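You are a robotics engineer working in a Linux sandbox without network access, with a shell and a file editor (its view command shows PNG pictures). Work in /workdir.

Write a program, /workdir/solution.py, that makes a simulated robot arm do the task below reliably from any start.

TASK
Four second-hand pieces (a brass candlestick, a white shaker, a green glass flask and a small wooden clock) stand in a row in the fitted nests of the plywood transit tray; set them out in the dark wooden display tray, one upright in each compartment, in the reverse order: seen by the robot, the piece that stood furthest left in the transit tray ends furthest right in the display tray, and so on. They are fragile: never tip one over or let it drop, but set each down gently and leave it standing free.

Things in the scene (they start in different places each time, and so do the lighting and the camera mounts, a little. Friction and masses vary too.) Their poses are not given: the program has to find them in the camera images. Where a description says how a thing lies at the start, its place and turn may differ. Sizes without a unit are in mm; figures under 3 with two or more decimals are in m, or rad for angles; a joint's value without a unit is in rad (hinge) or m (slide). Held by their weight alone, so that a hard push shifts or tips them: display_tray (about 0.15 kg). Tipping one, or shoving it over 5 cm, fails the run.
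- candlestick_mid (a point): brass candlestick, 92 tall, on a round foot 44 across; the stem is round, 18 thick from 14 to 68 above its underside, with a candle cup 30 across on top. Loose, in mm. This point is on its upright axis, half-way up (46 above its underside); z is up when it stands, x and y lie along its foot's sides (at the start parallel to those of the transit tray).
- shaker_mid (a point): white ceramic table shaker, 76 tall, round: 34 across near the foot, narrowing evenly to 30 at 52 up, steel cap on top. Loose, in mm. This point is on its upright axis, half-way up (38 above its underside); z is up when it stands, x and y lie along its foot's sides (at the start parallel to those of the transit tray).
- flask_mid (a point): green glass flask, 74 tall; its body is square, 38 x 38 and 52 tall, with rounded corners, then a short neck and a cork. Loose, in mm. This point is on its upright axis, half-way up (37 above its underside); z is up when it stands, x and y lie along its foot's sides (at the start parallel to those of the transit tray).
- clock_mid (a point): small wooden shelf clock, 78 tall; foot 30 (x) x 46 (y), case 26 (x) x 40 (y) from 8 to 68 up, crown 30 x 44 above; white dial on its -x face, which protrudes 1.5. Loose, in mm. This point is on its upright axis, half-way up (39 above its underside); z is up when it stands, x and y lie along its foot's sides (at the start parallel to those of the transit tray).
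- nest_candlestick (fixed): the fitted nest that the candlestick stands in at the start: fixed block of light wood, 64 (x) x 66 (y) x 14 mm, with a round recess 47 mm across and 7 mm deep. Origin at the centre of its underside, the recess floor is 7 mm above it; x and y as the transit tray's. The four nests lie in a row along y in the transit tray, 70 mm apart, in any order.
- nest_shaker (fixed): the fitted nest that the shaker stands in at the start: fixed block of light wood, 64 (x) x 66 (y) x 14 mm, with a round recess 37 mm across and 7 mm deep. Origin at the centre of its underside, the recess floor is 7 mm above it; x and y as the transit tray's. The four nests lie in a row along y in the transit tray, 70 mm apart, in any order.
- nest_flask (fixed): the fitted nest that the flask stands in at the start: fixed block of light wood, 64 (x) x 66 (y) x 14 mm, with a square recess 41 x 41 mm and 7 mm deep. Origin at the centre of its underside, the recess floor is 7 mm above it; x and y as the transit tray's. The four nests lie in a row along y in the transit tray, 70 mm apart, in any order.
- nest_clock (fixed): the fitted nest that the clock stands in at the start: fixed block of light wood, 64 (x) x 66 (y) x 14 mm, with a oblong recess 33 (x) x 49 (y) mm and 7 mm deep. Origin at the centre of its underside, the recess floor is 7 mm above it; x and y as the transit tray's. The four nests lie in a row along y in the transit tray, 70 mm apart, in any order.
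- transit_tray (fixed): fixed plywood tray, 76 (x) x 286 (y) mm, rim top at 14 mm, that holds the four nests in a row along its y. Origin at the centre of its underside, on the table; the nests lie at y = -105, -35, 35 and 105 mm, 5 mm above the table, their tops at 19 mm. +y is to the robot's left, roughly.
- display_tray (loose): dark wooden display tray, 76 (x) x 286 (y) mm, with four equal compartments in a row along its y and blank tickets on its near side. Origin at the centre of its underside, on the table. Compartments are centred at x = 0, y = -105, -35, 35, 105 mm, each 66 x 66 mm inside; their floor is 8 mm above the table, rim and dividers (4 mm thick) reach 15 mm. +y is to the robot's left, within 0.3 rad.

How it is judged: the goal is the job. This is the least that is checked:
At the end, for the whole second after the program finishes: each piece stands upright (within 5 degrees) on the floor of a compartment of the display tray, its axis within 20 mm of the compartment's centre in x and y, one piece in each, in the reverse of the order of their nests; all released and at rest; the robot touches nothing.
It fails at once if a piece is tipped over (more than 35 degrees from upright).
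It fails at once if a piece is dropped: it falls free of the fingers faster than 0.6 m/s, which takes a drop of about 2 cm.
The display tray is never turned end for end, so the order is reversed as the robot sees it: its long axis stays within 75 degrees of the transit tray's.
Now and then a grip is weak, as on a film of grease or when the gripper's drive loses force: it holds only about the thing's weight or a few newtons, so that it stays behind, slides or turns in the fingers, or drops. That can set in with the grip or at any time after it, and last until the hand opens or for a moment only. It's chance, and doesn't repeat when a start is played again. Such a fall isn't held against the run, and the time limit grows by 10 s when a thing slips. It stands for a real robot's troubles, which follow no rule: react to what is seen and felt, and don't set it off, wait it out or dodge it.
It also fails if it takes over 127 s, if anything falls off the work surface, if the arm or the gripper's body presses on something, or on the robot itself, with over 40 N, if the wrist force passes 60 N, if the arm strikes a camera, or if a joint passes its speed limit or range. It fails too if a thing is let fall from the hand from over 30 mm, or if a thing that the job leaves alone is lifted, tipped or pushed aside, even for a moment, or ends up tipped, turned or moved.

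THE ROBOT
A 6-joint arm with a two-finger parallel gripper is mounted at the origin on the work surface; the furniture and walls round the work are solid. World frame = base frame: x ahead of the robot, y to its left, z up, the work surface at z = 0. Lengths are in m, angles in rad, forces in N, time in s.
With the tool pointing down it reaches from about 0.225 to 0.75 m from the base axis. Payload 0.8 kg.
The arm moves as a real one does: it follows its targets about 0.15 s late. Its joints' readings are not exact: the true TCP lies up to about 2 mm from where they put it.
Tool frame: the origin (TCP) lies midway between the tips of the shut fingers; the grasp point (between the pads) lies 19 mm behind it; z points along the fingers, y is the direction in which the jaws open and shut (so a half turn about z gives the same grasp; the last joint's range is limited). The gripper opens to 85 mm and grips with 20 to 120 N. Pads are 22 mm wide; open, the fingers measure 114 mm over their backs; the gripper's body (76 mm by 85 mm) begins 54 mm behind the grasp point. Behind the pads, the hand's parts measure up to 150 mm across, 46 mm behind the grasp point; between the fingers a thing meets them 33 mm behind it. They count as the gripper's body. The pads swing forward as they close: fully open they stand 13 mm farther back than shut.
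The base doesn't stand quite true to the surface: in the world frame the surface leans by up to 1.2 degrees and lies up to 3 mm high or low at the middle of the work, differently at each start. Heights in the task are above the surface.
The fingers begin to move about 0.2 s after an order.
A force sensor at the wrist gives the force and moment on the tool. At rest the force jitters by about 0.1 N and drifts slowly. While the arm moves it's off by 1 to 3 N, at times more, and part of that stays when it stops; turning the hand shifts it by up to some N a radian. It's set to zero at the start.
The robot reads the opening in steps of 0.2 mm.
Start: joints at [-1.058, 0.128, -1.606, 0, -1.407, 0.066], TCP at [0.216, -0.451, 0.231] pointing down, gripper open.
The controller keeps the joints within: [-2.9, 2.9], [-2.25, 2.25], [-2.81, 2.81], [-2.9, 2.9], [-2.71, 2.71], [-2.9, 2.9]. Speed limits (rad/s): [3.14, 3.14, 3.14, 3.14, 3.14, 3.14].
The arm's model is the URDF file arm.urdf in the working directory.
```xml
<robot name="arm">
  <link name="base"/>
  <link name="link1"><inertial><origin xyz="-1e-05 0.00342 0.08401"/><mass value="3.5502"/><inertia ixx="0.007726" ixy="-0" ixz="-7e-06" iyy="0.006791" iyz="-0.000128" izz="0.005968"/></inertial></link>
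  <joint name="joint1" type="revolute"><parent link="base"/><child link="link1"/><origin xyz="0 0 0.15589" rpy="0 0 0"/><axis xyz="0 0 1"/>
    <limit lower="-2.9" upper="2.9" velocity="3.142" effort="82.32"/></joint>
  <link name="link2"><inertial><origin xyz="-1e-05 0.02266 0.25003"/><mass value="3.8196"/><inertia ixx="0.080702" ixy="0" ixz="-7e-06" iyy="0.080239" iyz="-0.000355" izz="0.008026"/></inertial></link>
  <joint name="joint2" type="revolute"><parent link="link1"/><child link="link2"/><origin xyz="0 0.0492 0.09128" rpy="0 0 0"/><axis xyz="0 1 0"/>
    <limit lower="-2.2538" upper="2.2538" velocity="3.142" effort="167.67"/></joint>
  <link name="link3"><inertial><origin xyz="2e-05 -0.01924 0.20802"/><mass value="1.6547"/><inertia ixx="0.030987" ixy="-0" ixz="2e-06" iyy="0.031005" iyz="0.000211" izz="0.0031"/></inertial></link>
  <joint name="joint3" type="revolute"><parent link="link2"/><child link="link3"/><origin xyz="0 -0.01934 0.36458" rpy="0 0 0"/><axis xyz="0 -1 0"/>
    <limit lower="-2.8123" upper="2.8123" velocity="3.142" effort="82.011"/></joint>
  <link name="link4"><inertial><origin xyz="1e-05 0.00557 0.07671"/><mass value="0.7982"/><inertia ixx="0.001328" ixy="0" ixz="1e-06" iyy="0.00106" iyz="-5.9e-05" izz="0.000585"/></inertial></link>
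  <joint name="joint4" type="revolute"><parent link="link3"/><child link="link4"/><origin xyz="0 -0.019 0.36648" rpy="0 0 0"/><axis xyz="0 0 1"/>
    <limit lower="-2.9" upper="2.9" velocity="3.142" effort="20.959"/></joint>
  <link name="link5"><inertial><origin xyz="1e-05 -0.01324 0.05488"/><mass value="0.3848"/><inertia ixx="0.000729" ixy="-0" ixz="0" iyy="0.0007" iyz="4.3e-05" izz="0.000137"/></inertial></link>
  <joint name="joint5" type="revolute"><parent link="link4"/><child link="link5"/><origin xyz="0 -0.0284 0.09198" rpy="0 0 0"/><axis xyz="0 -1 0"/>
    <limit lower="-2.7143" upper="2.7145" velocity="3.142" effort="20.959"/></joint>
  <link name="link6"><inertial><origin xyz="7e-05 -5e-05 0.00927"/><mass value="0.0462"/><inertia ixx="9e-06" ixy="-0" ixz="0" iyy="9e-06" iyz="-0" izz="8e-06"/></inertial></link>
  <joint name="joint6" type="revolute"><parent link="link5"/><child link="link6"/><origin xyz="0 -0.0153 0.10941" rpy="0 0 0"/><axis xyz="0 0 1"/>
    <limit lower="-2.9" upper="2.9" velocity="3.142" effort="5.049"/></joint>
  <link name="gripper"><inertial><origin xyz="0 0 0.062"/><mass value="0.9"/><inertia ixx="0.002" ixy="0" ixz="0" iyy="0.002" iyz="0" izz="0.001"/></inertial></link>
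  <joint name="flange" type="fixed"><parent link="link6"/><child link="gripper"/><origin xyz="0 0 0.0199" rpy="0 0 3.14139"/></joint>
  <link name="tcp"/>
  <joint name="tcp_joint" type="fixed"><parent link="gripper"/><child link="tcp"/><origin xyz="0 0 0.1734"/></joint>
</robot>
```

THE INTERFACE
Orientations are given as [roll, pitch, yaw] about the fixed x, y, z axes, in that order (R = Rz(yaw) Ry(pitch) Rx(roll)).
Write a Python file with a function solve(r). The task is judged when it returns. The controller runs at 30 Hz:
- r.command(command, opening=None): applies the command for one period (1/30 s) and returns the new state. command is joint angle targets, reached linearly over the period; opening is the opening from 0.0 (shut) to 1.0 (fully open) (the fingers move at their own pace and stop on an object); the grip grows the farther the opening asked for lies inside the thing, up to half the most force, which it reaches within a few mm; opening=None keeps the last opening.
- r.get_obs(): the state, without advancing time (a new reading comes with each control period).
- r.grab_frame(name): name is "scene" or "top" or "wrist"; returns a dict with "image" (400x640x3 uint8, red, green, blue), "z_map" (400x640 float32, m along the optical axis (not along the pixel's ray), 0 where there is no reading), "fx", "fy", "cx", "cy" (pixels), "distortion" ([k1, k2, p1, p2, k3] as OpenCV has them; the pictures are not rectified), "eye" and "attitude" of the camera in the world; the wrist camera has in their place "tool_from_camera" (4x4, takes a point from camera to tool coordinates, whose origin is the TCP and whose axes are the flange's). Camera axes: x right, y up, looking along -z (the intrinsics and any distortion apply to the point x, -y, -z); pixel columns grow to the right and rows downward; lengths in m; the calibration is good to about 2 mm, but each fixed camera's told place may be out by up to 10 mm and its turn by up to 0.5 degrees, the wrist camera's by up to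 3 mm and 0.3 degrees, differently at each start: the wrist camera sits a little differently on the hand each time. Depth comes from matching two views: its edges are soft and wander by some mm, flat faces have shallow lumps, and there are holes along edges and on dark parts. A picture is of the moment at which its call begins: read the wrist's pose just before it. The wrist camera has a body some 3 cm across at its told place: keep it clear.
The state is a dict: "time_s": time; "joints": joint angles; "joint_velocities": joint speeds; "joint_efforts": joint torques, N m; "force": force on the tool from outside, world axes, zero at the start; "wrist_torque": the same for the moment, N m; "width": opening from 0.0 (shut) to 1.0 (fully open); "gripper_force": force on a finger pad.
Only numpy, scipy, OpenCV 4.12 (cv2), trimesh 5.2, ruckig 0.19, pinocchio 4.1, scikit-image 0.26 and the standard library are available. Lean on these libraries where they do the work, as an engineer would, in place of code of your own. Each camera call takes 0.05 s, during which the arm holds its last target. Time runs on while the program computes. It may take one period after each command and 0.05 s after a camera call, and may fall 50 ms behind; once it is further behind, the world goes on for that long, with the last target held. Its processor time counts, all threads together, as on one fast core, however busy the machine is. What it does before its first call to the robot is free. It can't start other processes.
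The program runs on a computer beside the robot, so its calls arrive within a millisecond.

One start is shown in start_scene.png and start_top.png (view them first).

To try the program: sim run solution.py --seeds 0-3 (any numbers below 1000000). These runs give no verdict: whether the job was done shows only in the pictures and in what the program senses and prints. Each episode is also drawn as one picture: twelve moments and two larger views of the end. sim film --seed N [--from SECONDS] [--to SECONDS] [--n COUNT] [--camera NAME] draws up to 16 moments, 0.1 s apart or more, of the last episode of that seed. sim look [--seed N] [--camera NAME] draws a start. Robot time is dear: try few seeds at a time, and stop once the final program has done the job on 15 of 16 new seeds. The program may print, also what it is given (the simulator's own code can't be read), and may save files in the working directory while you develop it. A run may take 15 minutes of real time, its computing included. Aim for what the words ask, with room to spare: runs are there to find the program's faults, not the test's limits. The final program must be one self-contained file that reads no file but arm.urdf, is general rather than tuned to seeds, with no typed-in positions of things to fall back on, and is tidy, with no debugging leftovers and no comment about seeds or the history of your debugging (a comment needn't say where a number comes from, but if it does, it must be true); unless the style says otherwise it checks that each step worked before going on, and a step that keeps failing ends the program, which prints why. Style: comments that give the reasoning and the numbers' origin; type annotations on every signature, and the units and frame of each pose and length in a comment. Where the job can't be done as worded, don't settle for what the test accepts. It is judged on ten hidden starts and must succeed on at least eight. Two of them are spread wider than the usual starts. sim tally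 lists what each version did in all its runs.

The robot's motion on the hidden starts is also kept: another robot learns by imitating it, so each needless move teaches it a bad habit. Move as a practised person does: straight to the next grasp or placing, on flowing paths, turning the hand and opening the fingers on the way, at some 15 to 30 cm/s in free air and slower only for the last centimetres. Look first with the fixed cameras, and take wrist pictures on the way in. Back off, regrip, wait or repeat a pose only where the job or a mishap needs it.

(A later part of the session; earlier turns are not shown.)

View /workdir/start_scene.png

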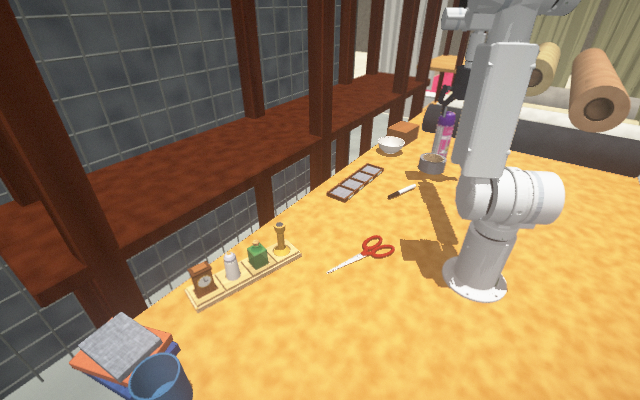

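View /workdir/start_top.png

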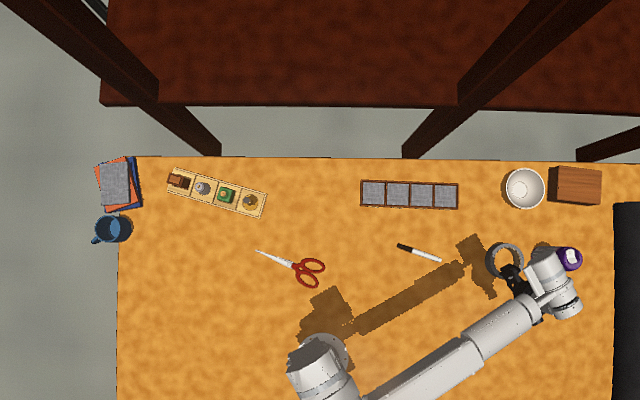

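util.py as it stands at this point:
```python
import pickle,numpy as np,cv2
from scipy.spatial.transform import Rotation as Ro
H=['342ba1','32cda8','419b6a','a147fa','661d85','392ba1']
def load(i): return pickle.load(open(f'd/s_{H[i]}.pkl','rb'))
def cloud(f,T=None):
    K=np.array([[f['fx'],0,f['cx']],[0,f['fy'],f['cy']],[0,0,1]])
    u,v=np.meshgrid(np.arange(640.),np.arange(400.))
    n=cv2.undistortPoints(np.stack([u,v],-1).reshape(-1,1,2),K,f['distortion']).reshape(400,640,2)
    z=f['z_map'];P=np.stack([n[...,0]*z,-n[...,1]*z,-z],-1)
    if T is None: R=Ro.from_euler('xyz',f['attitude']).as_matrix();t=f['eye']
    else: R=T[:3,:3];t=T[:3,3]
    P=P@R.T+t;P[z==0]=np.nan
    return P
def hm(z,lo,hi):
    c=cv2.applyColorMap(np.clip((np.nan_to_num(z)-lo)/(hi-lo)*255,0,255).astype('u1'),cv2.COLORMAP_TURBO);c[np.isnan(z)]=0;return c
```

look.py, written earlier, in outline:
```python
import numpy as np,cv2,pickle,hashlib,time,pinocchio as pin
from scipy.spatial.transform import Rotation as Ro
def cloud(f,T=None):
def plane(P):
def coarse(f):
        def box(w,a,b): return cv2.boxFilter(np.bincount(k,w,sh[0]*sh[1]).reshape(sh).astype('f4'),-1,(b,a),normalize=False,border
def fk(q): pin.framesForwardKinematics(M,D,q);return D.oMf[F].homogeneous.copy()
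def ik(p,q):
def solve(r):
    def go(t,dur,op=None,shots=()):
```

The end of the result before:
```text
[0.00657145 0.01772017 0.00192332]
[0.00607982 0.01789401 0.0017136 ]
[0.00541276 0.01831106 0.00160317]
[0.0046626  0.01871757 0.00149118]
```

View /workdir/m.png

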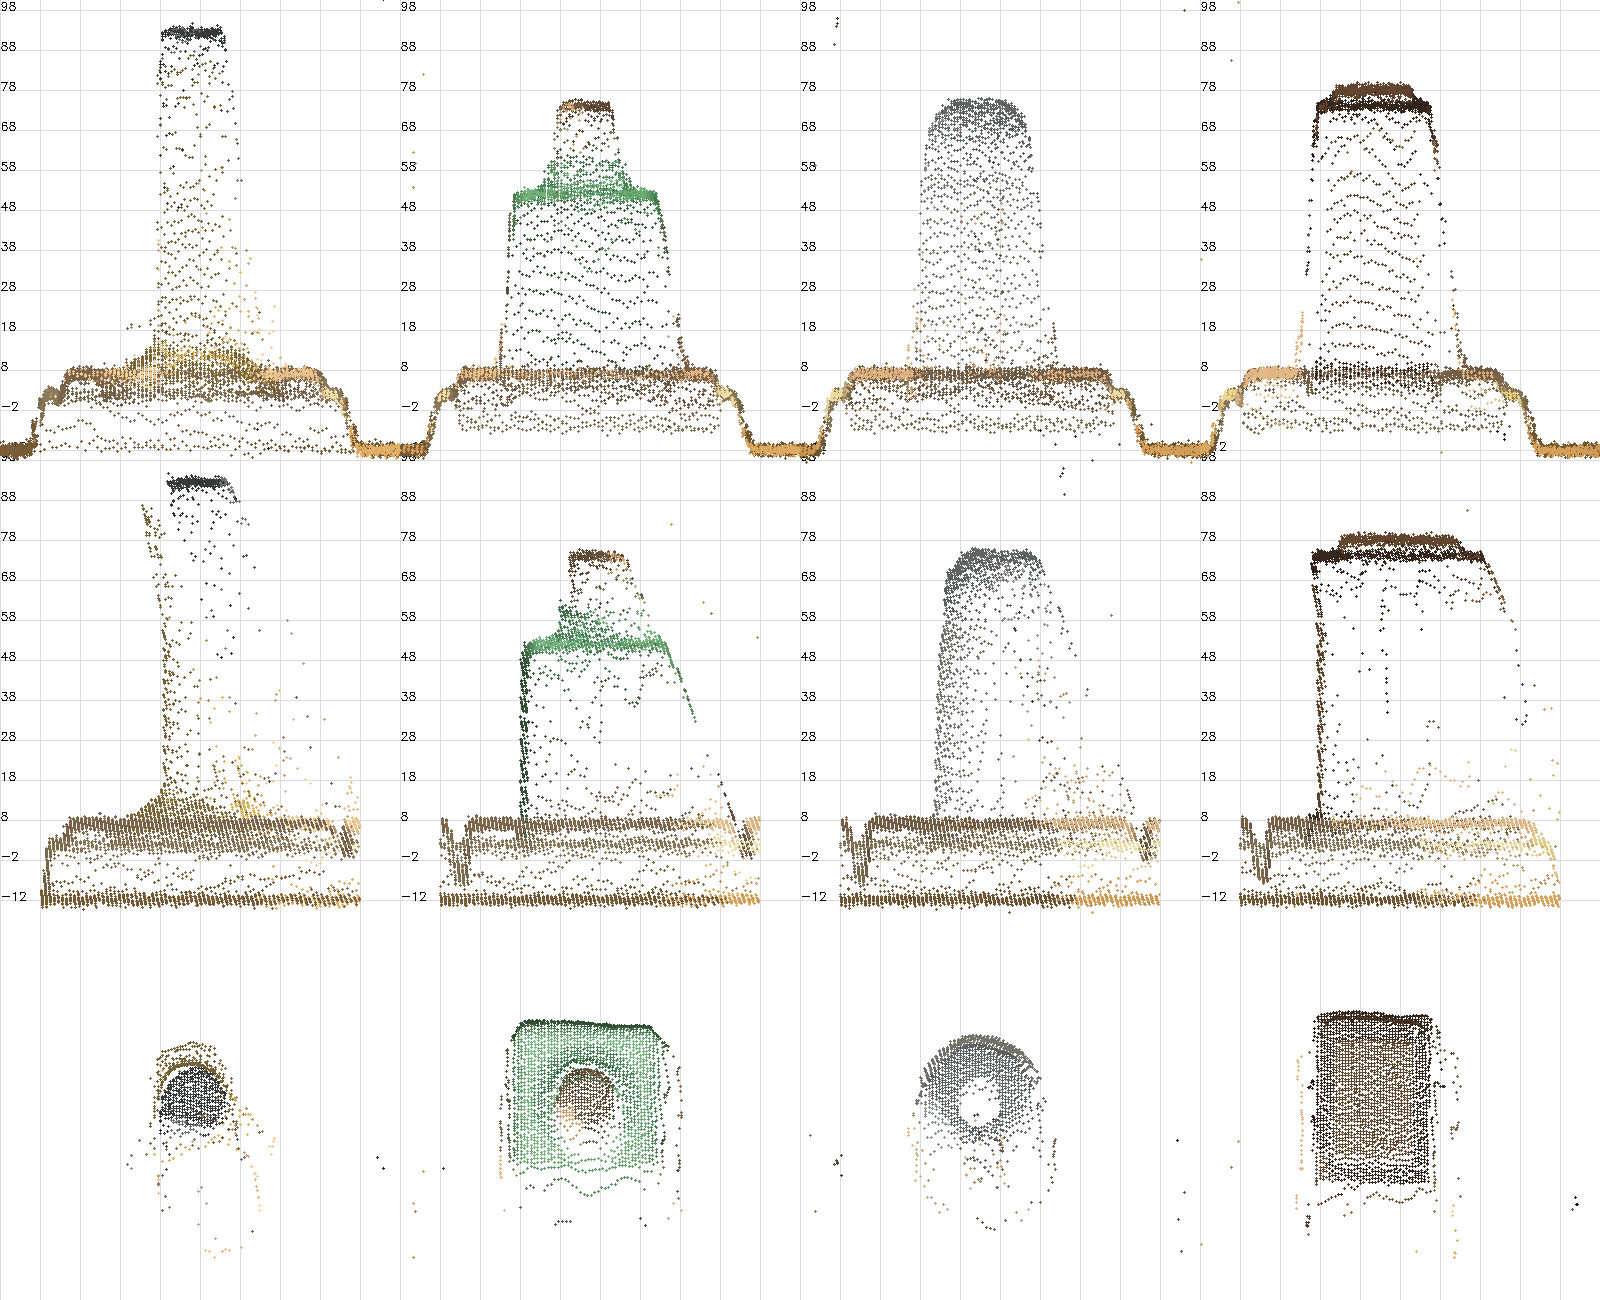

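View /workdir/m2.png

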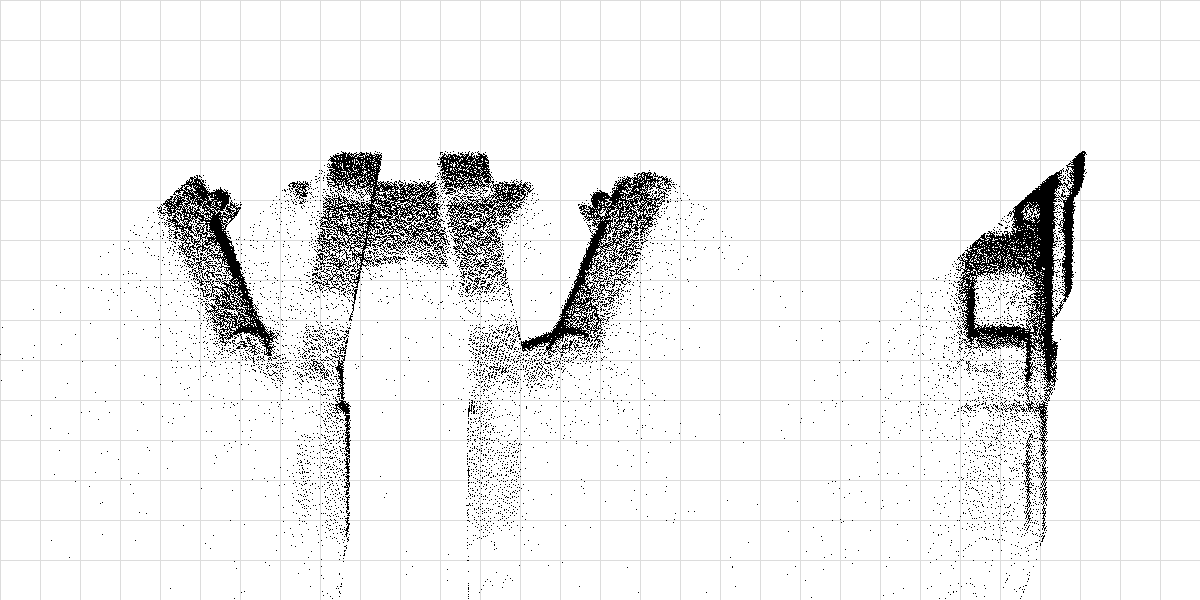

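```bash
cd /workdir; cat > c2.py <<'E'
from util import *
import look
for i in range(6):
    F=load(i)[1];f=F['top'];b,c=look.coarse(f);P=cloud(f);h=P[...,2]-P[...,:2]@c[:2]-c[2]
    _,X,Y,a=b['t']
    for y in(-.105,-.035,.035,.105):
        m=(np.hypot(P[...,0]-X+y*np.sin(a),P[...,1]-Y-y*np.cos(a))<.028)&(h>.045)
        col=f['image'][m].astype(float);ch=col/col.sum(1,keepdims=True)
        print(i,m.sum(),np.percentile(h[m],90).round(3),np.median(ch,0).round(2),ch.mean(0).round(2),np.median(col,0))
    f=F['wrist'];Q=cloud(f,f['tool_from_camera']);Q=Q[(Q[...,2]>-.045)&(Q[...,2]<-.018)]
    ys=[np.median(Q[(abs(Q[:,0])<.006)&(abs(s*Q[:,1]-.0425)<.006),1]) for s in(1,-1)];y0=np.mean(ys)
    m=(abs(abs(Q[:,1]-y0)-.047)<.002)&(Q[:,0]>.003)
    print('   cal',np.round(ys,4),y0.round(4),np.median(Q[m,0]).round(4),m.sum())
E
python3 c2.py
```

```text
0 53 0.092 [0.48 0.35 0.17] [0.41 0.35 0.24] [94. 82. 40.]
0 193 0.077 [0.23 0.5  0.27] [0.26 0.48 0.26] [ 58. 128.  70.]
0 112 0.08 [0.33 0.33 0.33] [0.35 0.34 0.32] [141.5 139.  131. ]
0 195 0.09 [0.52 0.31 0.16] [0.53 0.31 0.17] [89. 53. 30.]
   cal [ 0.0449 -0.0405] 0.0022 0.011 502
1 77 0.08 [0.34 0.34 0.32] [0.35 0.34 0.31] [125. 121. 114.]
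1 70 0.098 [0.43 0.34 0.22] [0.41 0.34 0.24] [77.  79.  71.5]
1 170 0.09 [0.55 0.31 0.15] [0.55 0.3  0.15] [103.5  59.5  30. ]
1 166 0.075 [0.23 0.51 0.26] [0.28 0.48 0.24] [ 51.  110.5  55.5]
   cal [ 0.0419 -0.0437] -0.0009 0.0114 510
2 165 0.079 [0.24 0.5  0.26] [0.28 0.47 0.25] [ 53. 114.  61.]
2 36 0.098 [0.33 0.34 0.35] [0.4  0.34 0.26] [78.  78.5 80. ]
2 170 0.092 [0.53 0.31 0.15] [0.53 0.31 0.16] [107.5  65.5  38. ]
2 62 0.079 [0.34 0.33 0.33] [0.35 0.34 0.32] [149.5 145.5 136. ]
   cal [ 0.0442 -0.041 ] 0.0016 0.0106 487
3 31 0.101 [0.32 0.33 0.35] [0.37 0.34 0.29] [85. 89. 96.]
3 169 0.091 [0.52 0.32 0.17] [0.53 0.31 0.17] [142.  83.  45.]
3 74 0.078 [0.34 0.32 0.34] [0.34 0.33 0.33] [119. 116. 121.]
3 193 0.079 [0.26 0.46 0.28] [0.28 0.45 0.27] [ 75. 129.  80.]
   cal [ 0.0441 -0.0412] 0.0014 0.0129 460
4 167 0.09 [0.51 0.32 0.16] [0.51 0.31 0.18] [146.  92.  51.]
4 187 0.08 [0.23 0.49 0.28] [0.26 0.48 0.26] [ 81. 162.  91.]
4 97 0.078 [0.33 0.32 0.34] [0.35 0.33 0.32] [149. 129. 126.]
4 59 0.099 [0.36 0.34 0.3 ] [0.39 0.35 0.26] [ 96. 104. 100.]
   cal [ 0.0438 -0.0414] 0.0012 0.0133 497
5 155 0.08 [0.25 0.47 0.27] [0.28 0.47 0.26] [ 84. 156.  86.]
5 174 0.092 [0.54 0.31 0.15] [0.55 0.31 0.15] [113.5  60.   33.5]
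5 91 0.074 [0.35 0.32 0.33] [0.36 0.33 0.32] [128. 114. 115.]
5 40 0.099 [0.44 0.34 0.22] [0.43 0.34 0.23] [70.5 67.5 52.5]
   cal [ 0.0445 -0.0407] 0.0019 0.0147 474
```

```bash
cd /workdir; cat > solution.py <<'E'
"""Move four fragile pieces from the transit tray to the display tray, in reverse order.

Units are m, rad, s and N throughout. Three frames are used:
  world  the robot's base frame;
  table  the world's x and y, with height measured along the normal of the (slightly leaning) work surface;
  tool   origin at the TCP, z along the fingers, y along the jaws, x towards the wrist camera.
A "pose" is [x, y, height, yaw] of the TCP in the table frame: fingers square to the surface, yaw the heading of tool x.
"""
from __future__ import annotations

import itertools
from dataclasses import dataclass
from pathlib import Path
from typing import Any, Callable, Iterator

import cv2
import numpy as np
import pinocchio as pin
from scipy.ndimage import uniform_filter1d
from scipy.optimize import least_squares, linear_sum_assignment

Array = np.ndarray
Frame = dict[str, Any]

# Robot, from its description.
PERIOD = 1 / 30
CAMERA_TIME = 0.05
JOINT_LIMITS = np.array([2.9, 2.25, 2.81, 2.9, 2.71, 2.9])
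STROKE = 0.085  # full opening of the jaws
GRASP_DEPTH = 0.019  # grasp point behind the TCP
PAD_HALF_WIDTH = 0.011

# Trays, from the task. Lengths are in a tray's own frame, heights above the surface.
TRAY_HALF = np.array([0.038, 0.143])
SLOT_Y = np.array([-0.105, -0.035, 0.035, 0.105])
DISPLAY_FLOOR = 0.008
DISPLAY_RIM = 0.015

# Motion.
CRUISE = 0.28  # m/s in free air
ACCELERATION = 0.7  # m/s^2, along and across the path
CREEP = 0.015  # m/s at touch-down
CARRY_HEIGHT = 0.036  # underside of a carried piece: 17 mm over the nests, the tallest thing it passes over
TRAVEL_HEIGHT = 0.135  # empty fingertips: 31 mm over the candlestick in its nest
HAND_HALF = np.array([0.024, 0.048])  # hand and load, tool x and y, up to the height of a standing piece
LANE = 0.09  # detour beside a row: hand 48 + piece 19 + room to round the corners
JAW_ROOM = 0.026  # opening beyond a piece's width
ATTEMPTS = 5


class Failure(Exception):
    """A step could not be done; the message says why."""


@dataclass(frozen=True)
class Kind:
    """Shape and look of a piece. Lengths are in its own frame, heights above its underside."""
    name: str
    height: float
    grasp: float  # height of the grasp point
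    width: float  # between the jaws, which shut along the piece's x
    face: tuple[float, float]  # band of heights that holds its largest upward face
    face_size: tuple[float, float]  # x and y extent of that band as the depth camera sees it
    chroma: tuple[float, float]  # red and green share of its colour in the top camera
    area: float  # m^2 that it covers there


KINDS = (
    Kind("candlestick", 0.092, 0.073, 0.030, (0.088, 0.096), (0.016, 0.016), (0.40, 0.34), 4e-4),
    Kind("shaker", 0.076, 0.056, 0.032, (0.066, 0.080), (0.025, 0.023), (0.35, 0.33), 7e-4),
    Kind("flask", 0.074, 0.047, 0.038, (0.049, 0.055), (0.036, 0.036), (0.27, 0.48), 14e-4),
    Kind("clock", 0.078, 0.061, 0.030, (0.071, 0.082), (0.028, 0.042), (0.53, 0.31), 14e-4),
)


@dataclass
class Piece:
    kind: Kind
    slot: int  # the compartment it is to stand in
    base: Array  # [x, y, height] of the centre of its underside, table frame
    yaw: float  # heading of its x axis


def turn(yaw: float) -> Array:
    """2x2 rotation by yaw."""
    c, s = np.cos(yaw), np.sin(yaw)
    return np.array([[c, -s], [s, c]])


def smoothstep(u: Array) -> Array:
    u = np.clip(u, 0, 1)
    return u * u * (3 - 2 * u)


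@dataclass
class Tray:
    centre: Array  # [x, y], table frame
    yaw: float  # heading of its x axis

    def local(self, points: Array) -> Array:
        """Table-frame points as [x, y] in the tray's frame."""
        return (points[..., :2] - self.centre) @ turn(self.yaw)

    def slot(self, index: int, x: float = 0.0) -> Array:
        """Table-frame [x, y] of a nest or compartment, moved by x along the tray's x."""
        return self.centre + turn(self.yaw) @ [x, SLOT_Y[index]]

    def covers(self, points: Array, margin: float) -> Array:
        return np.all(np.abs(self.local(points)) < TRAY_HALF + margin, axis=-1)


# ---------------------------------------------------------------- perception

def camera_points(frame: Frame, step: int, window: tuple[int, int, int, int] = (0, 400, 0, 640)) -> tuple[Array, Array]:
    """Camera-frame points, and their colours, of every step-th pixel of a window (rows from, to, columns from, to)."""
    rows, columns = np.mgrid[window[0]:window[1]:step, window[2]:window[3]:step]
    valid = frame["z_map"][rows, columns] > 0
    rows, columns = rows[valid], columns[valid]
    if not len(rows):
        return np.empty((0, 3)), np.empty((0, 3))
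    matrix = np.array([[frame["fx"], 0, frame["cx"]], [0, frame["fy"], frame["cy"]], [0, 0, 1]])
    pixels = np.c_[columns, rows].astype(float)[:, None]
    rays = cv2.undistortPoints(pixels, matrix, np.asarray(frame["distortion"]))[:, 0]
    points = np.c_[rays[:, 0], -rays[:, 1], -np.ones(len(rays))] * frame["z_map"][rows, columns][:, None]
    return points, frame["image"][rows, columns]


def moved(points: Array, transform: Array) -> Array:
    return points @ transform[:3, :3].T + transform[:3, 3]


def fit_surface(points: Array, guess: Array) -> Array:
    """[a, b, c] of the work surface z = a x + b y + c, from world points of which most lie on it."""
    design = np.c_[points[:, :2], np.ones(len(points))]
    error = points[:, 2] - design @ guess
    near = np.abs(error) < 0.03
    if near.sum() < 200:
        return guess
    error -= np.median(error[near])
    for tolerance in (0.012, 0.005, 0.003, 0.003):
        near = np.abs(error) < tolerance
        surface = np.linalg.lstsq(design[near], points[near, 2], rcond=None)[0]
        error = points[:, 2] - design @ surface
    return surface


def to_table(points: Array, surface: Array) -> Array:
    """World points in the table frame (to first order in the lean, which is at most 1.2 degrees)."""
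    height = points[..., 2:] - points[..., :2] @ surface[:2, None] - surface[2]
    return np.concatenate([points[..., :2] + height * surface[:2], height], axis=-1)


def find_trays(points: Array) -> tuple[Tray, Tray]:
    """Transit and display tray in the top camera's table-frame points.

    Each is a raised rectangle with bare table round it; the display tray reads 8 to 15 mm high, the transit tray
    14 mm and more. A search over place and turn is followed by a fit of the outline.
    """
    cell = 0.004
    inner, outer = (71, 19), (79, 27)  # cells: the tray, and the tray with a 16 mm border
    sample = points[::2]
    height = sample[:, 2]
    layers = [np.ones(len(sample)), height < 0.005, height > 0.013, (height > 0.005) & (height < 0.018)]
    best = [(0.0, Tray(np.zeros(2), 0.0))] * 2
    for yaw in np.arange(-0.8, 0.81, 0.05):
        local = sample[:, :2] @ turn(yaw)
        corner = local.min(axis=0)
        cells = ((local - corner) / cell).astype(int)
        shape = cells.max(axis=0) + 1
        flat = np.ravel_multi_index(cells.T, shape)
        grid = np.dstack([np.bincount(flat, layer, shape.prod()).reshape(shape) for layer in layers]).astype(np.float32)
        inside, whole = (cv2.boxFilter(grid, -1, size, normalize=False, borderType=cv2.BORDER_CONSTANT)
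                         for size in (inner, outer))
        border = whole - inside
        bare = border[..., 1] / (border[..., 0] + 20)  # the 20 keeps a few stray points from scoring
        for which in range(2):
            score = bare + inside[..., 2 + which] / (inside[..., 0] + 20)
            peak = np.unravel_index(score.argmax(), score.shape)
            if score[peak] > best[which][0]:
                best[which] = (score[peak], Tray(turn(yaw) @ (corner + (np.array(peak) + 0.5) * cell), yaw))
    for (score, _), name in zip(best, ("transit", "display")):
        if score < 1.25:  # 2 is a perfect match, 1 is bare table
            raise Failure(f"the top camera does not show the {name} tray")
    return fit_outline(points, best[0][1], 0.014), fit_outline(points, best[1][1], 0.010)


def fit_outline(points: Array, tray: Tray, level: float) -> Tray:
    """Refine a tray so that the step from the table up to level lies on its outline."""
    points = points[tray.covers(points, 0.02)]
    raised = np.clip(points[:, 2] / level, 0, 1)

    def misfit(v: Array) -> Array:
        outside = (np.abs(Tray(v[:2], v[2]).local(points)) - TRAY_HALF).max(axis=1)
        return 0.5 - 0.5 * np.tanh(outside / 0.004) - raised

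    v = least_squares(misfit, np.r_[tray.centre, tray.yaw], x_scale=[1, 1, 10], max_nfev=12).x
    return Tray(v[:2], v[2])


def identify(points: Array, colours: Array, transit: Tray, pixel_area: float) -> list[Kind]:
    """Which piece stands in each nest, by the best one-to-one match of colour, area and height from above."""
    cost = np.empty((4, 4))
    for nest in range(4):
        own = (np.linalg.norm(points[:, :2] - transit.slot(nest), axis=1) < 0.028) & (points[:, 2] > 0.045)
        if own.sum() < 5:
            raise Failure(f"the top camera shows no piece in nest {nest}")
        colour = colours[own] + 1.0
        chroma = (colour / colour.sum(axis=1, keepdims=True)).mean(axis=0)[:2]
        top = np.percentile(points[own, 2], 90)
        for index, kind in enumerate(KINDS):  # each term is scaled by about its spread between starts
            cost[nest, index] = (np.linalg.norm(chroma - kind.chroma) / 0.03
                                 + abs(np.log(own.sum() * pixel_area / kind.area)) / 0.4
                                 + abs(top - 0.008 - kind.height) / 0.008)
    return [KINDS[index] for index in linear_sum_assignment(cost)[1]]


def fit_display(points: Array, tray: Tray) -> Tray | None:
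    """Refine the display tray from the rim and dividers in table-frame wrist points; None if too little shows."""
    ridge = points[tray.covers(points, 0.025) & (np.abs(points[:, 2] - DISPLAY_RIM + 0.001) < 0.0025)]
    if len(ridge) < 80:
        return None
    ridge = ridge[::len(ridge) // 400 + 1]

    def distances(local: Array) -> tuple[Array, Array]:
        """Distances to the centre lines of the long rims, and to those of the dividers and ends."""
        x, y = np.abs(local[..., 0]), np.abs(local[..., 1])
        along = np.hypot(x - 0.0355, np.maximum(y - 0.1405, 0))
        across = np.hypot(y - 0.07 * np.minimum(np.round(y / 0.07), 2), np.maximum(x - 0.0355, 0))
        return along, across

    # The top camera may be out by 2 cm, less than half a compartment, so a search of that span is unambiguous.
    shifts = np.mgrid[-0.024:0.025:0.004, -0.024:0.025:0.004].reshape(2, -1).T
    gap = np.minimum(*distances(tray.local(ridge[::2]) - shifts[:, None]))
    start = tray.centre + turn(tray.yaw) @ shifts[np.minimum(gap, 0.006).sum(axis=1).argmin()]

    def misfit(v: Array) -> Array:
        # The last term keeps the turn as it was when only a short stretch of the tray shows.
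        return np.r_[np.minimum(*distances(Tray(v[:2], v[2]).local(ridge))), 0.1 * (v[2] - tray.yaw)]

    v = least_squares(misfit, np.r_[start, tray.yaw], loss="cauchy", f_scale=0.003, x_scale=[1, 1, 10], max_nfev=10).x
    fitted = Tray(v[:2], v[2])
    along, across = distances(fitted.local(ridge))
    enough = min(np.sum((along < 0.003) & (across > 0.005)), np.sum((across < 0.003) & (along > 0.005))) >= 15
    return fitted if enough and np.mean(np.minimum(along, across) < 0.004) > 0.6 else None


def locate(points: Array, piece: Piece, search: float) -> tuple[Array, float] | None:
    """Base and yaw of an upright piece within search of where it is thought to be, from table-frame wrist points.

    The centre of its largest upward face gives the axis: that face is free of the false depths that shiny sides and
    soft edges give. None unless the whole face shows, at a height that fits the piece.
    """
    kind, size = piece.kind, np.array(piece.kind.face_size)
    local = np.c_[(points[:, :2] - piece.base[:2]) @ turn(piece.yaw), points[:, 2] - piece.base[2]]
    local = local[np.all(np.abs(local[:, :2]) < size / 2 + search, axis=1) & (local[:, 2] < kind.height + 0.008)]
    face = local[(local[:, 2] > kind.face[0]) & (local[:, 2] < kind.face[1]), :2]
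    if len(face) < 20:
        return None
    centre = np.median(face, axis=0)
    for _ in range(3):
        own = face[np.all(np.abs(face - centre) < size / 2 + 0.006, axis=1)]
        if len(own) < 20:
            return None
        low, high = np.percentile(own, [2, 98], axis=0)
        centre = (low + high) / 2
    crest = local[np.linalg.norm(local[:, :2] - centre, axis=1) < 0.009, 2]
    if np.abs(high - low - size).max() > 0.006 or len(crest) < 8:
        return None
    rise = np.percentile(crest, 75) - kind.height
    if abs(rise) > 0.004:
        return None
    return np.r_[piece.base[:2] + turn(piece.yaw) @ centre, piece.base[2] + rise], piece.yaw


def camera_shift(points: Array) -> Array:
    """How far the wrist camera misplaces things, tool frame, from tool-frame points of the fully open pads.

    The pads' inner faces lie evenly about y = 0 and their sides at x = 11 mm.
    """
    pads = points[(points[:, 2] > -0.045) & (points[:, 2] < -0.018)]
    faces = [pads[(np.abs(pads[:, 0]) < 0.006) & (np.abs(side * pads[:, 1] - STROKE / 2) < 0.006), 1] for side in (1, -1)]
    if min(map(len, faces)) < 20:
        return np.zeros(3)
    y = np.mean([np.median(face) for face in faces])
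    sides = pads[(np.abs(np.abs(pads[:, 1] - y) - 0.047) < 0.002) & (pads[:, 0] > 0.003), 0]
    return np.array([np.median(sides) - PAD_HALF_WIDTH if len(sides) >= 20 else 0.0, y, 0.0])


# ---------------------------------------------------------------- paths

METRIC = np.array([1, 1, 1, 0.2])  # a radian of yaw counts as 0.2 m of path, which keeps the last joint slow


def rounded(corners: list[Array], first: float, last: float) -> Array:
    """Poses 1 mm apart along a line through corner poses, rounded off but for its first and last straight length."""
    nodes = np.array(corners) * METRIC
    nodes = nodes[np.r_[True, np.linalg.norm(np.diff(nodes, axis=0), axis=1) > 1e-4]]
    if len(nodes) == 1:
        return np.repeat(nodes / METRIC, 2, axis=0)
    legs = np.diff(nodes, axis=0)
    lengths = np.linalg.norm(legs, axis=1)
    room = np.minimum(lengths / 2, 0.07)
    room[0], room[-1] = np.clip([lengths[0] - first, lengths[-1] - last], 0, 0.07)
    u = np.linspace(0, 1, 40)[:, None]
    parts = [nodes[:1]]
    for i in range(1, len(nodes) - 1):  # one quadratic Bezier arc for each corner
        back, ahead = legs[i - 1] * room[i - 1] / lengths[i - 1], legs[i] * room[i] / lengths[i]
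        parts.append(nodes[i] - (1 - u) ** 2 * back + u ** 2 * ahead)
    curve = np.vstack(parts + [nodes[-1:]])
    along = np.r_[0, np.cumsum(np.linalg.norm(np.diff(curve, axis=0), axis=1))]
    even = np.linspace(0, along[-1], int(along[-1] / 0.001) + 3)
    return np.column_stack([np.interp(even, along, axis) for axis in curve.T]) / METRIC


def timed(path: Array, slow: float = 0.0, slow_speed: float = CRUISE) -> Array:
    """Poses one period apart that run along a path from rest to rest, at slow_speed over its last length slow."""
    steps = np.diff(path * METRIC, axis=0)
    step = np.linalg.norm(steps, axis=1).mean()
    if step < 1e-6:
        return path[-1:].copy()
    along = step * np.arange(len(path))
    bend = np.r_[0, np.linalg.norm(np.diff(steps, axis=0), axis=1) / step ** 2, 0]
    limit = np.minimum(CRUISE ** 2, ACCELERATION / np.maximum(uniform_filter1d(bend, 5), 1e-6))  # of speed squared
    limit[along > along[-1] - slow] = slow_speed ** 2
    limit[[0, -1]] = 0
    gain = 2 * ACCELERATION * along
    limit = np.minimum.accumulate(limit - gain) + gain
    speed = np.sqrt(np.maximum(np.minimum.accumulate((limit + gain)[::-1])[::-1] - gain, 0))
    times = np.r_[0, np.cumsum(2 * step / (speed[1:] + speed[:-1]))]
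    ticks = np.arange(-2 * PERIOD, times[-1] + 3 * PERIOD, PERIOD)
    poses = np.column_stack([np.interp(ticks, times, axis) for axis in path.T])
    return uniform_filter1d(poses, 5, axis=0, mode="nearest")  # eases the changes of acceleration


def is_clear(path: Array, obstacles: Array, margin: float) -> bool:
    """Whether the loaded hand passes all table-frame obstacle points with margin to spare, seen from above."""
    poses = path[::8]
    dx, dy = (obstacles[None, :, k] - poses[:, None, k] for k in range(2))
    c, s = np.cos(poses[:, 3:]), np.sin(poses[:, 3:])
    return not np.any((np.abs(c * dx + s * dy) < HAND_HALF[0] + margin) & (np.abs(c * dy - s * dx) < HAND_HALF[1] + margin))


# ---------------------------------------------------------------- the arm

class Arm:
    """Streams poses to the controller and reads the wrist camera."""

    def __init__(self, robot: Any) -> None:
        self.robot = robot
        urdf = Path("arm.urdf")
        self.model = pin.buildModelFromUrdf(str(urdf))
        self.data = self.model.createData()
        self.tcp = self.model.getFrameId("tcp")
        self.state = robot.get_obs()
        self.joints = np.array(self.state["joints"])  # the last targets
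        self.surface = np.zeros(3)  # best estimate of the work surface, as fit_surface gives it
        self.followed = np.zeros(3)  # the surface that poses refer to: it eases towards the estimate, without a jerk
        tool = self.forward(self.joints)
        self.pose = np.r_[tool[:3, 3], np.arctan2(tool[1, 0], tool[0, 0])]  # the last pose asked for
        self.opening = STROKE  # the last opening asked for
        self.plan = self.pose[None]  # poses one period apart
        self.clock = 0.0  # periods of the plan gone by
        self.shift = np.zeros(3)
        self.shift = camera_shift(self.tool_points(robot.grab_frame("wrist"), 1, (230, 340, 150, 450)))

    def forward(self, joints: Array) -> Array:
        """4x4 world-from-tool."""
        pin.framesForwardKinematics(self.model, self.data, joints)
        return self.data.oMf[self.tcp].homogeneous

    def inverse(self, pose: Array, joints: Array, rounds: int = 3) -> Array:
        """Joint angles for a pose, by Newton steps from nearby ones."""
        a, b, c = self.followed
        xy = pose[:2] - pose[2] * self.followed[:2]
        position = np.r_[xy, pose[2] + a * xy[0] + b * xy[1] + c]
        rotation = pin.exp3(np.array([b, -a, 0.0])) @ pin.rpy.rpyToMatrix(np.pi, 0.0, pose[3])
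        for _ in range(rounds):
            tool = self.forward(joints)
            error = np.r_[position - tool[:3, 3], pin.log3(rotation @ tool[:3, :3].T)]
            jacobian = pin.computeFrameJacobian(self.model, self.data, joints, self.tcp, pin.LOCAL_WORLD_ALIGNED)
            joints = joints + np.linalg.solve(jacobian, error)
        return joints

    @property
    def position(self) -> Array:
        """Where the TCP is now, table frame; it trails the pose asked for."""
        return to_table(self.forward(np.array(self.state["joints"]))[:3, 3], self.followed)

    @property
    def width(self) -> float:
        return self.state["width"] * STROKE

    def send(self, pose: Array) -> None:
        """Command a pose and the present opening for one period."""
        self.followed += 0.15 * (self.surface - self.followed)
        joints = self.inverse(pose, self.joints)
        if np.any(np.abs(joints) > JOINT_LIMITS) or np.abs(joints - self.joints).max() > 0.2:
            raise Failure(f"the pose {pose.round(3)} is out of reach")
        self.pose, self.joints = pose.copy(), joints
        self.state = self.robot.command(joints, float(np.clip(self.opening / STROKE, 0, 1)))

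    def planned(self, clock: float) -> Array:
        clock = min(clock, len(self.plan) - 1)
        low = int(clock)
        return self.plan[low] + (clock - low) * (self.plan[min(low + 1, len(self.plan) - 1)] - self.plan[low])

    def follow(self, plan: Array, settle: int = 0) -> Iterator[None]:
        """Run through a plan and hold its end for settle periods, yielding after each period."""
        self.plan, self.clock = plan, 0.0
        while self.clock < len(self.plan) - 1 + settle:
            self.clock += 1
            self.send(self.planned(self.clock))
            yield

    def amend(self, change: Array, periods: float) -> None:
        """Shift the rest of the plan by a change of pose, eased in over some periods."""
        missing = int(self.clock + periods) + 2 - len(self.plan)
        self.plan = np.pad(self.plan, ((0, max(missing, 0)), (0, 0)), mode="edge")
        self.plan += smoothstep((np.arange(len(self.plan)) - self.clock) / periods)[:, None] * change

    def brake(self) -> None:
        """Come to rest along the plan within 0.2 s."""
        for rate in np.linspace(1, 0, 7)[1:]:
            self.clock += rate
            self.send(self.planned(self.clock))

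    def picture(self) -> tuple[Frame, Array]:
        """A wrist picture and the world-from-tool of its moment, taken without breaking the motion.

        The target stands still during the call, so it is first sent half that time ahead, and the plan runs on.
        """
        pause = CAMERA_TIME / PERIOD
        self.send(self.planned(self.clock + 1 + pause / 2))
        self.clock += 1 + pause
        tool = self.forward(np.array(self.state["joints"]))
        return self.robot.grab_frame("wrist"), tool

    def tool_points(self, frame: Frame, step: int, window: tuple[int, int, int, int] = (0, 400, 0, 640)) -> Array:
        return moved(camera_points(frame, step, window)[0], np.asarray(frame["tool_from_camera"])) - self.shift

    def table_points(self, frame: Frame, tool: Array) -> Array:
        """Table-frame points of a wrist picture; the estimate of the surface is renewed from them."""
        points = moved(self.tool_points(frame, 2, (0, 340, 100, 540)), tool)
        self.surface = fit_surface(points[::7], self.surface)
        return to_table(points, self.surface)


# ---------------------------------------------------------------- the job

class Job:
    def __init__(self, robot: Any) -> None:
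        self.arm = Arm(robot)
        frame = robot.grab_frame("top")
        points, colours = camera_points(frame, 1)
        points = points @ pin.rpy.rpyToMatrix(np.asarray(frame["attitude"], float)).T + frame["eye"]
        reach = (np.linalg.norm(points[:, :2], axis=1) < 0.8) & (points[:, 0] > 0.15) & (np.abs(points[:, 2] - 0.06) < 0.1)
        self.arm.surface = fit_surface(points[reach][::5], np.zeros(3))
        points, colours = to_table(points[reach], self.arm.surface), colours[reach]
        self.transit, self.display = find_trays(points)
        kinds = identify(points, colours, self.transit, (frame["eye"][2] / frame["fx"]) ** 2)
        self.pieces = [Piece(kind, 3 - nest, np.r_[self.transit.slot(nest), 0.012], self.transit.yaw)
                       for nest, kind in enumerate(kinds)]
        tall = points[(points[:, 2] > 0.024) & ~self.transit.covers(points, 0.012)]
        self.clutter = tall[np.unique(np.round(tall[:, :2] / 0.01), axis=0, return_index=True)[1]]
        self.quarter = self.choose_quarter()
        print([k.name for k in kinds], self.transit, self.display, self.arm.shift, self.quarter)

    def choose_quarter(self) -> float:
        spots = [(tray.slot(i, x), tray.yaw) for tray in (self.transit, self.display) for i in (0, 3) for x in (0, -LANE)]
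        wrist = np.array([np.arctan2(xy[1], xy[0]) - yaw for xy, yaw in spots])
        return -np.pi / 2 if wrist.max() + np.pi / 2 < JOINT_LIMITS[5] - 0.05 or wrist.max() < -wrist.min() else np.pi / 2

    def grasp_pose(self, kind: Kind, base: Array, yaw: float) -> Array:
        return np.r_[base[:2], base[2] + kind.grasp - GRASP_DEPTH, yaw + self.quarter]

    def approach(self, piece: Piece, placed: Piece | None) -> None:
        arm = self.arm
        goal = self.grasp_pose(piece.kind, piece.base, piece.yaw)
        top = piece.base[2] + piece.kind.height
        start = arm.pose
        if placed is None:
            corners = [start, np.r_[goal[:2], TRAVEL_HEIGHT + 0.055, goal[3]], goal]
            straight = top + 0.04 - goal[2]
        else:
            corners = [start, np.r_[start[:2], TRAVEL_HEIGHT + 0.01, start[3]], np.r_[goal[:2], TRAVEL_HEIGHT + 0.01, goal[3]], goal]
            straight = 0.11 - goal[2]
        seen = 0
        checked = placed is None
        for _ in arm.follow(timed(rounded(corners, 0.11 - start[2], straight), top - goal[2], 0.10), settle=3):
            here = arm.position
            if not checked and here[2] > placed.base[2] + placed.kind.height + 0.005:
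                found = locate(arm.table_points(*arm.picture()), placed, 0.015)
                print("placed", found and (self.display.local(found[0]).round(4), found[0][2].round(4)))
                checked = True
            if checked:
                arm.opening = piece.kind.width + JAW_ROOM
            if not seen and np.linalg.norm(here[:2] - goal[:2]) < 0.03 and here[2] > top + 0.005:
                found = locate(arm.table_points(*arm.picture()), piece, 0.025)
                print("seen", here.round(3), found and (found[0] - piece.base).round(4))
                if found:
                    seen += 1
                    change = found[0] - piece.base
                    if placed is None:
                        for other in self.pieces:
                            other.base[:2] += change[:2]
                        self.transit.centre += change[:2]
                        self.display.centre += change[:2]
                    piece.base, piece.yaw = found
                    arm.amend(self.grasp_pose(piece.kind, piece.base, piece.yaw) - arm.plan[-1], 10)
            if not seen and arm.pose[2] < top:
                arm.brake()
                raise Failure("not seen")

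    def close(self, piece: Piece) -> None:
        arm = self.arm
        for i in range(45):
            arm.opening = max(arm.opening - (0.004 if arm.opening > piece.kind.width + 0.008 else 0.002), piece.kind.width - 0.012)
            arm.send(arm.pose)
            if arm.state["gripper_force"] > 40:
                break
        print("closed", i, arm.width, arm.state["gripper_force"], arm.state["force"].round(1))

    def obstacles(self, piece: Piece) -> Array:
        box = np.array([[x, y] for x in (-0.019, 0, 0.019) for y in (-0.022, 0, 0.022)])
        return np.vstack([self.clutter] + [np.c_[other.base[:2] + box @ turn(other.yaw).T, np.full(len(box), other.base[2] + other.kind.height)]
                                           for other in self.pieces if other is not piece])

    def route(self, piece: Piece, goal: Array, hang: float) -> Array:
        start = self.arm.pose
        obstacles = self.obstacles(piece)
        lanes = [tray.slot(i, -LANE) for tray in (self.transit, self.display) for i in range(4)]

        def length(stops: list[Array]) -> Array:
            return np.cumsum(np.linalg.norm(np.diff(stops, axis=0), axis=1))

        def through(stops: list[Array], height: float, straight: float) -> Array:
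            share = np.r_[0, length(stops) / max(length(stops)[-1], 1e-6)]
            middle = [np.r_[xy, height + hang, start[3] + u * (goal[3] - start[3])] for xy, u in zip(stops, share)]
            return rounded([start, *middle, goal], straight, straight + 0.01)

        options = [[start[:2], *via, goal[:2]] for count in range(3) for via in itertools.permutations(lanes, count)]
        for stops in sorted(options, key=lambda stops: length(stops)[-1])[:25]:
            path = through(stops, CARRY_HEIGHT, 0.010)
            if is_clear(path, obstacles, 0.012):
                print("route", len(stops), len(path))
                return path
        print("over")
        return through(options[0], 0.125, 0.09)

    def carry(self, piece: Piece) -> None:
        arm = self.arm
        hang = arm.pose[2] - piece.base[2]
        goal = np.r_[self.display.slot(piece.slot), DISPLAY_FLOOR + hang - 0.005, self.display.yaw + self.quarter]
        plan = timed(self.route(piece, goal, hang), 0.009, CREEP)
        last, fits, forces = -10, 0, []
        for _ in arm.follow(plan, settle=5):
            here = arm.position
            gap = here[2] - hang - DISPLAY_FLOOR
            away = np.linalg.norm(here[:2] - arm.plan[-1, :2])
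            if away < 0.005 and gap < 0.012:
                forces.append(arm.state["force"][2])
                if len(forces) > 3 and forces[-1] - np.median(forces[:-1]) > 2.5:
                    print("touch", gap, np.round(forces, 1))
                    break
            elif arm.clock - last >= 5:
                frame, tool = arm.picture()
                last = arm.clock
                if fits < 2 and away < 0.10 and gap > 0.02:
                    tray = fit_display(arm.table_points(frame, tool), self.display)
                    print("disp", round(away, 3), tray)
                    if tray:
                        fits += 1
                        self.display = tray
                        arm.amend(np.r_[tray.slot(piece.slot), goal[2], tray.yaw + self.quarter] - arm.plan[-1], 10)
        else:
            print("no touch", np.round(forces, 1))
        rest = np.r_[arm.pose[:2], arm.position[2], arm.pose[3]]
        arm.opening = piece.kind.width + JAW_ROOM
        for i in range(40):
            arm.send(rest)
            if arm.width > piece.kind.width + 0.012:
                break
        piece.base, piece.yaw = np.r_[rest[:2], DISPLAY_FLOOR], self.display.yaw

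    def run(self) -> None:
        placed = None
        for piece in self.pieces:
            self.approach(piece, placed)
            self.close(piece)
            self.carry(piece)
            placed = piece
        arm = self.arm
        for _ in arm.follow(timed(rounded([arm.pose, np.r_[arm.pose[:2], TRAVEL_HEIGHT, arm.pose[3]]], 0, 0)), settle=3):
            pass
        found = locate(arm.table_points(*arm.picture()), placed, 0.015)
        print("placed", found and (self.display.local(found[0]).round(4), found[0][2].round(4)))


def solve(r: Any) -> None:
    try:
        Job(r).run()
    except Failure as failure:
        print(f"Stopped: {failure}.")
E
cat > wrap.txt <<'E'

_solve = solve
class _R:
    def __init__(s, r): s.r=r; s.log=[]; s.fr=[]; s.o=r.get_obs()
    def get_obs(s): return s.r.get_obs()
    def command(s,q,op=None):
        s.o=s.r.command(q,op); s.log.append((s.o,q.copy(),op)); return s.o
    def grab_frame(s,n):
        f=s.r.grab_frame(n); s.fr.append((n,s.o,f)); return f
def solve(r):
    import pickle,hashlib,traceback
    w=_R(r)
    try: _solve(w)
    except Exception: traceback.print_exc(); print(traceback.format_exc())
    h=hashlib.md5([f for n,o,f in w.fr if n=='top'][0]['eye'].__repr__().encode()).hexdigest()[:6]
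    print('log',h); pickle.dump((w.log,w.fr),open(f'/workdir/d/r_{h}.pkl','wb'))
E
cat > dev.sh <<'E'
cat solution.py wrap.txt > dev.py; sim run dev.py --seeds $1
E
cat > t.py <<'E'
from util import *
import solution as S,time
class R:
    def __init__(s,i): s.o,s.f=load(i)
    def get_obs(s): return s.o
    def grab_frame(s,n): return s.f[n]
for i in range(6):
    t=time.time();J=S.Job(R(i));print(time.time()-t,len(J.clutter))
    for p in J.pieces:
        J.arm.pose=J.grasp_pose(p.kind,p.base,p.yaw);b=np.r_[J.display.slot(p.slot),.003];t=time.time()
        path=J.route(p,J.grasp_pose(p.kind,b,J.display.yaw),p.kind.grasp-.019);print('   ',len(S.timed(path,.009,.015))/30,time.time()-t);p.base=b;p.yaw=J.display.yaw
    if i<2:
        J=S.Job(R(i));b,c,fr,log=pickle.load(open(f'd/v_{H[i]}.pkl','rb'))
        for o,T,f in fr[1:]:
            t=time.time();P=J.arm.table_points(f,T);t1=time.time()-t
            print([None if (x:=S.locate(P,p,.025)) is None else (x[0]*1000).round(1).tolist() for p in J.pieces],S.fit_display(P,J.display),round(t1,3),round(time.time()-t,3))
E
OMP_NUM_THREADS=1 python3 t.py
```

```text
['candlestick', 'flask', 'shaker', 'clock'] Tray(centre=array([ 0.4544148 , -0.26180883]), yaw=np.float64(0.12169654261913522)) Tray(centre=array([0.46333509, 0.12257342]), yaw=np.float64(-0.27937055158331814)) [-1.36046473e-05  2.19941896e-03  0.00000000e+00] -1.5707963267948966
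0.42214035987854004 769
over
    4.5 0.030167102813720703
over
    4.0 0.025113582611083984
over
    3.533333333333333 0.0222017765045166
route 2 237
    2.2333333333333334 0.0018334388732910156
['candlestick', 'flask', 'shaker', 'clock'] Tray(centre=array([ 0.4544148 , -0.26180883]), yaw=np.float64(0.12169654261913522)) Tray(centre=array([0.46333509, 0.12257342]), yaw=np.float64(-0.27937055158331814)) [-1.36046473e-05  2.19941896e-03  0.00000000e+00] -1.5707963267948966
[[465.6, -364.8, 12.6], None, None, None] None 0.011 0.023
[[464.6, -364.3, 12.7], [455.9, -297.5, 11.9], None, None] None 0.01 0.022
[[464.4, -364.7, 12.7], [456.4, -297.1, 11.9], None, None] None 0.01 0.023
[[464.3, -365.4, 12.6], [455.3, -296.0, 12.0], [447.2, -227.0, 10.9], None] None 0.01 0.022
[[464.4, -365.1, 12.9], [455.3, -296.5, 12.1], [446.8, -226.9, 10.7], None] None 0.01 0.022
[None, [455.4, -295.9, 12.4], [446.1, -227.9, 10.7], [438.4, -157.7, 12.4]] None 0.01 0.023
[None, [455.4, -295.7, 12.2], [446.6, -227.3, 10.8], [438.2, -157.6, 12.5]] None 0.011 0.025
[None, [454.4, -293.0, 11.9], [445.9, -226.0, 10.5], [437.7, -157.4, 12.6]] Tray(centre=array([0.46084548, 0.1213419 ]), yaw=np.float64(-0.27742376119232326)) 0.011 0.031
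[None, None, None, None] Tray(centre=array([0.45890964, 0.1217322 ]), yaw=np.float64(-0.2774146452302341)) 0.012 0.028
[None, None, None, None] Tray(centre=array([0.45854681, 0.12144224]), yaw=np.float64(-0.2717835523074542)) 0.012 0.028
[None, None, None, None] Tray(centre=array([0.45823032, 0.12121349]), yaw=np.float64(-0.27465356401836727)) 0.011 0.028
['shaker', 'candlestick', 'clock', 'flask'] Tray(centre=array([0.38413437, 0.34863757]), yaw=np.float64(-0.05707884564853586)) Tray(centre=array([ 0.39076945, -0.17471957]), yaw=np.float64(0.24483613791881845)) [ 0.00036433 -0.00086907  0.        ] -1.5707963267948966
0.42007970809936523 876
route 2 364
    2.6666666666666665 0.002599477767944336
over
    4.0 0.0316925048828125
over
    4.5 0.034117698669433594
over
    4.966666666666667 0.038450002670288086
['shaker', 'candlestick', 'clock', 'flask'] Tray(centre=array([0.38413437, 0.34863757]), yaw=np.float64(-0.05707884564853586)) Tray(centre=array([ 0.39076945, -0.17471957]), yaw=np.float64(0.24483613791881845)) [ 0.00036433 -0.00086907  0.        ] -1.5707963267948966
[None, None, None, None] Tray(centre=array([ 0.394579  , -0.18747374]), yaw=np.float64(0.2476494248507669)) 0.012 0.029
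[[383.6, 225.6, 11.0], None, None, None] None 0.018 0.03
[[384.0, 226.4, 11.0], [388.7, 298.3, 13.1], None, None] None 0.012 0.025
[[384.0, 227.3, 10.9], [388.2, 296.8, 12.8], [392.7, 365.4, 12.6], None] None 0.013 0.029
[[383.9, 226.9, 11.0], [389.0, 296.5, 12.8], [391.8, 365.6, 12.4], [396.0, 434.2, 11.2]] None 0.014 0.031
[None, [388.8, 296.3, 12.8], [392.2, 365.8, 12.5], [395.9, 435.1, 12.1]] None 0.011 0.028
[None, [388.8, 295.9, 12.7], [391.9, 365.8, 12.6], [396.0, 434.7, 12.2]] None 0.012 0.025
[None, None, [391.9, 365.5, 12.6], [395.7, 436.0, 12.2]] None 0.012 0.025
[None, None, None, None] Tray(centre=array([ 0.39506189, -0.18785993]), yaw=np.float64(0.24257993262973881)) 0.013 0.028
[None, None, None, None] Tray(centre=array([ 0.39626352, -0.18740388]), yaw=np.float64(0.24490276948228346)) 0.013 0.033
[None, None, None, None] Tray(centre=array([ 0.39646838, -0.18756731]), yaw=np.float64(0.2438043159586949)) 0.015 0.038
['flask', 'candlestick', 'clock', 'shaker'] Tray(centre=array([ 0.39155347, -0.30372186]), yaw=np.float64(-0.24589632662864183)) Tray(centre=array([0.46059238, 0.29487413]), yaw=np.float64(-0.224854838670918)) [-0.00044782  0.00157559  0.        ] -1.5707963267948966
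0.3495595455169678 733
route 4 925
    4.833333333333333 0.024487733840942383
route 4 785
    4.333333333333333 0.011883735656738281
route 4 645
    3.8333333333333335 0.004360198974609375
route 2 436
    2.933333333333333 0.0013747215270996094
['candlestick', 'clock', 'shaker', 'flask'] Tray(centre=array([0.43018451, 0.21050028]), yaw=np.float64(-0.19087313260634262)) Tray(centre=array([ 0.46973805, -0.12794104]), yaw=np.float64(0.03714799570778812)) [0.00191421 0.00141525 0.        ] -1.5707963267948966
0.29657649993896484 828
route 2 190
    2.066666666666667 0.0026082992553710938
route 4 443
    3.1666666666666665 0.01145792007446289
route 4 570
    3.533333333333333 0.021090984344482422
over
    4.333333333333333 0.029983043670654297
['clock', 'flask', 'shaker', 'candlestick'] Tray(centre=array([ 0.43420418, -0.11029316]), yaw=np.float64(-0.18462299171239438)) Tray(centre=array([0.49175637, 0.33120768]), yaw=np.float64(-0.2451609039807374)) [0.00228933 0.00119131 0.        ] -1.5707963267948966
0.2600393295288086 888
over
    4.7 0.027123689651489258
over
    4.2 0.022803544998168945
route 4 498
    3.3333333333333335 0.0052449703216552734
route 2 278
    2.3666666666666667 0.001468658447265625
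['flask', 'clock', 'shaker', 'candlestick'] Tray(centre=array([0.46832775, 0.35097275]), yaw=np.float64(-0.2623152115573516)) Tray(centre=array([ 0.49508959, -0.23666942]), yaw=np.float64(-0.11408307021383213)) [0.0036679 0.0018895 0.       ] -1.5707963267948966
0.256091833114624 829
route 2 430
    2.9 0.001943826675415039
route 4 629
    3.8 0.004208087921142578
route 4 768
    4.3 0.009116649627685547
route 4 907
    4.8 0.022573232650756836
```

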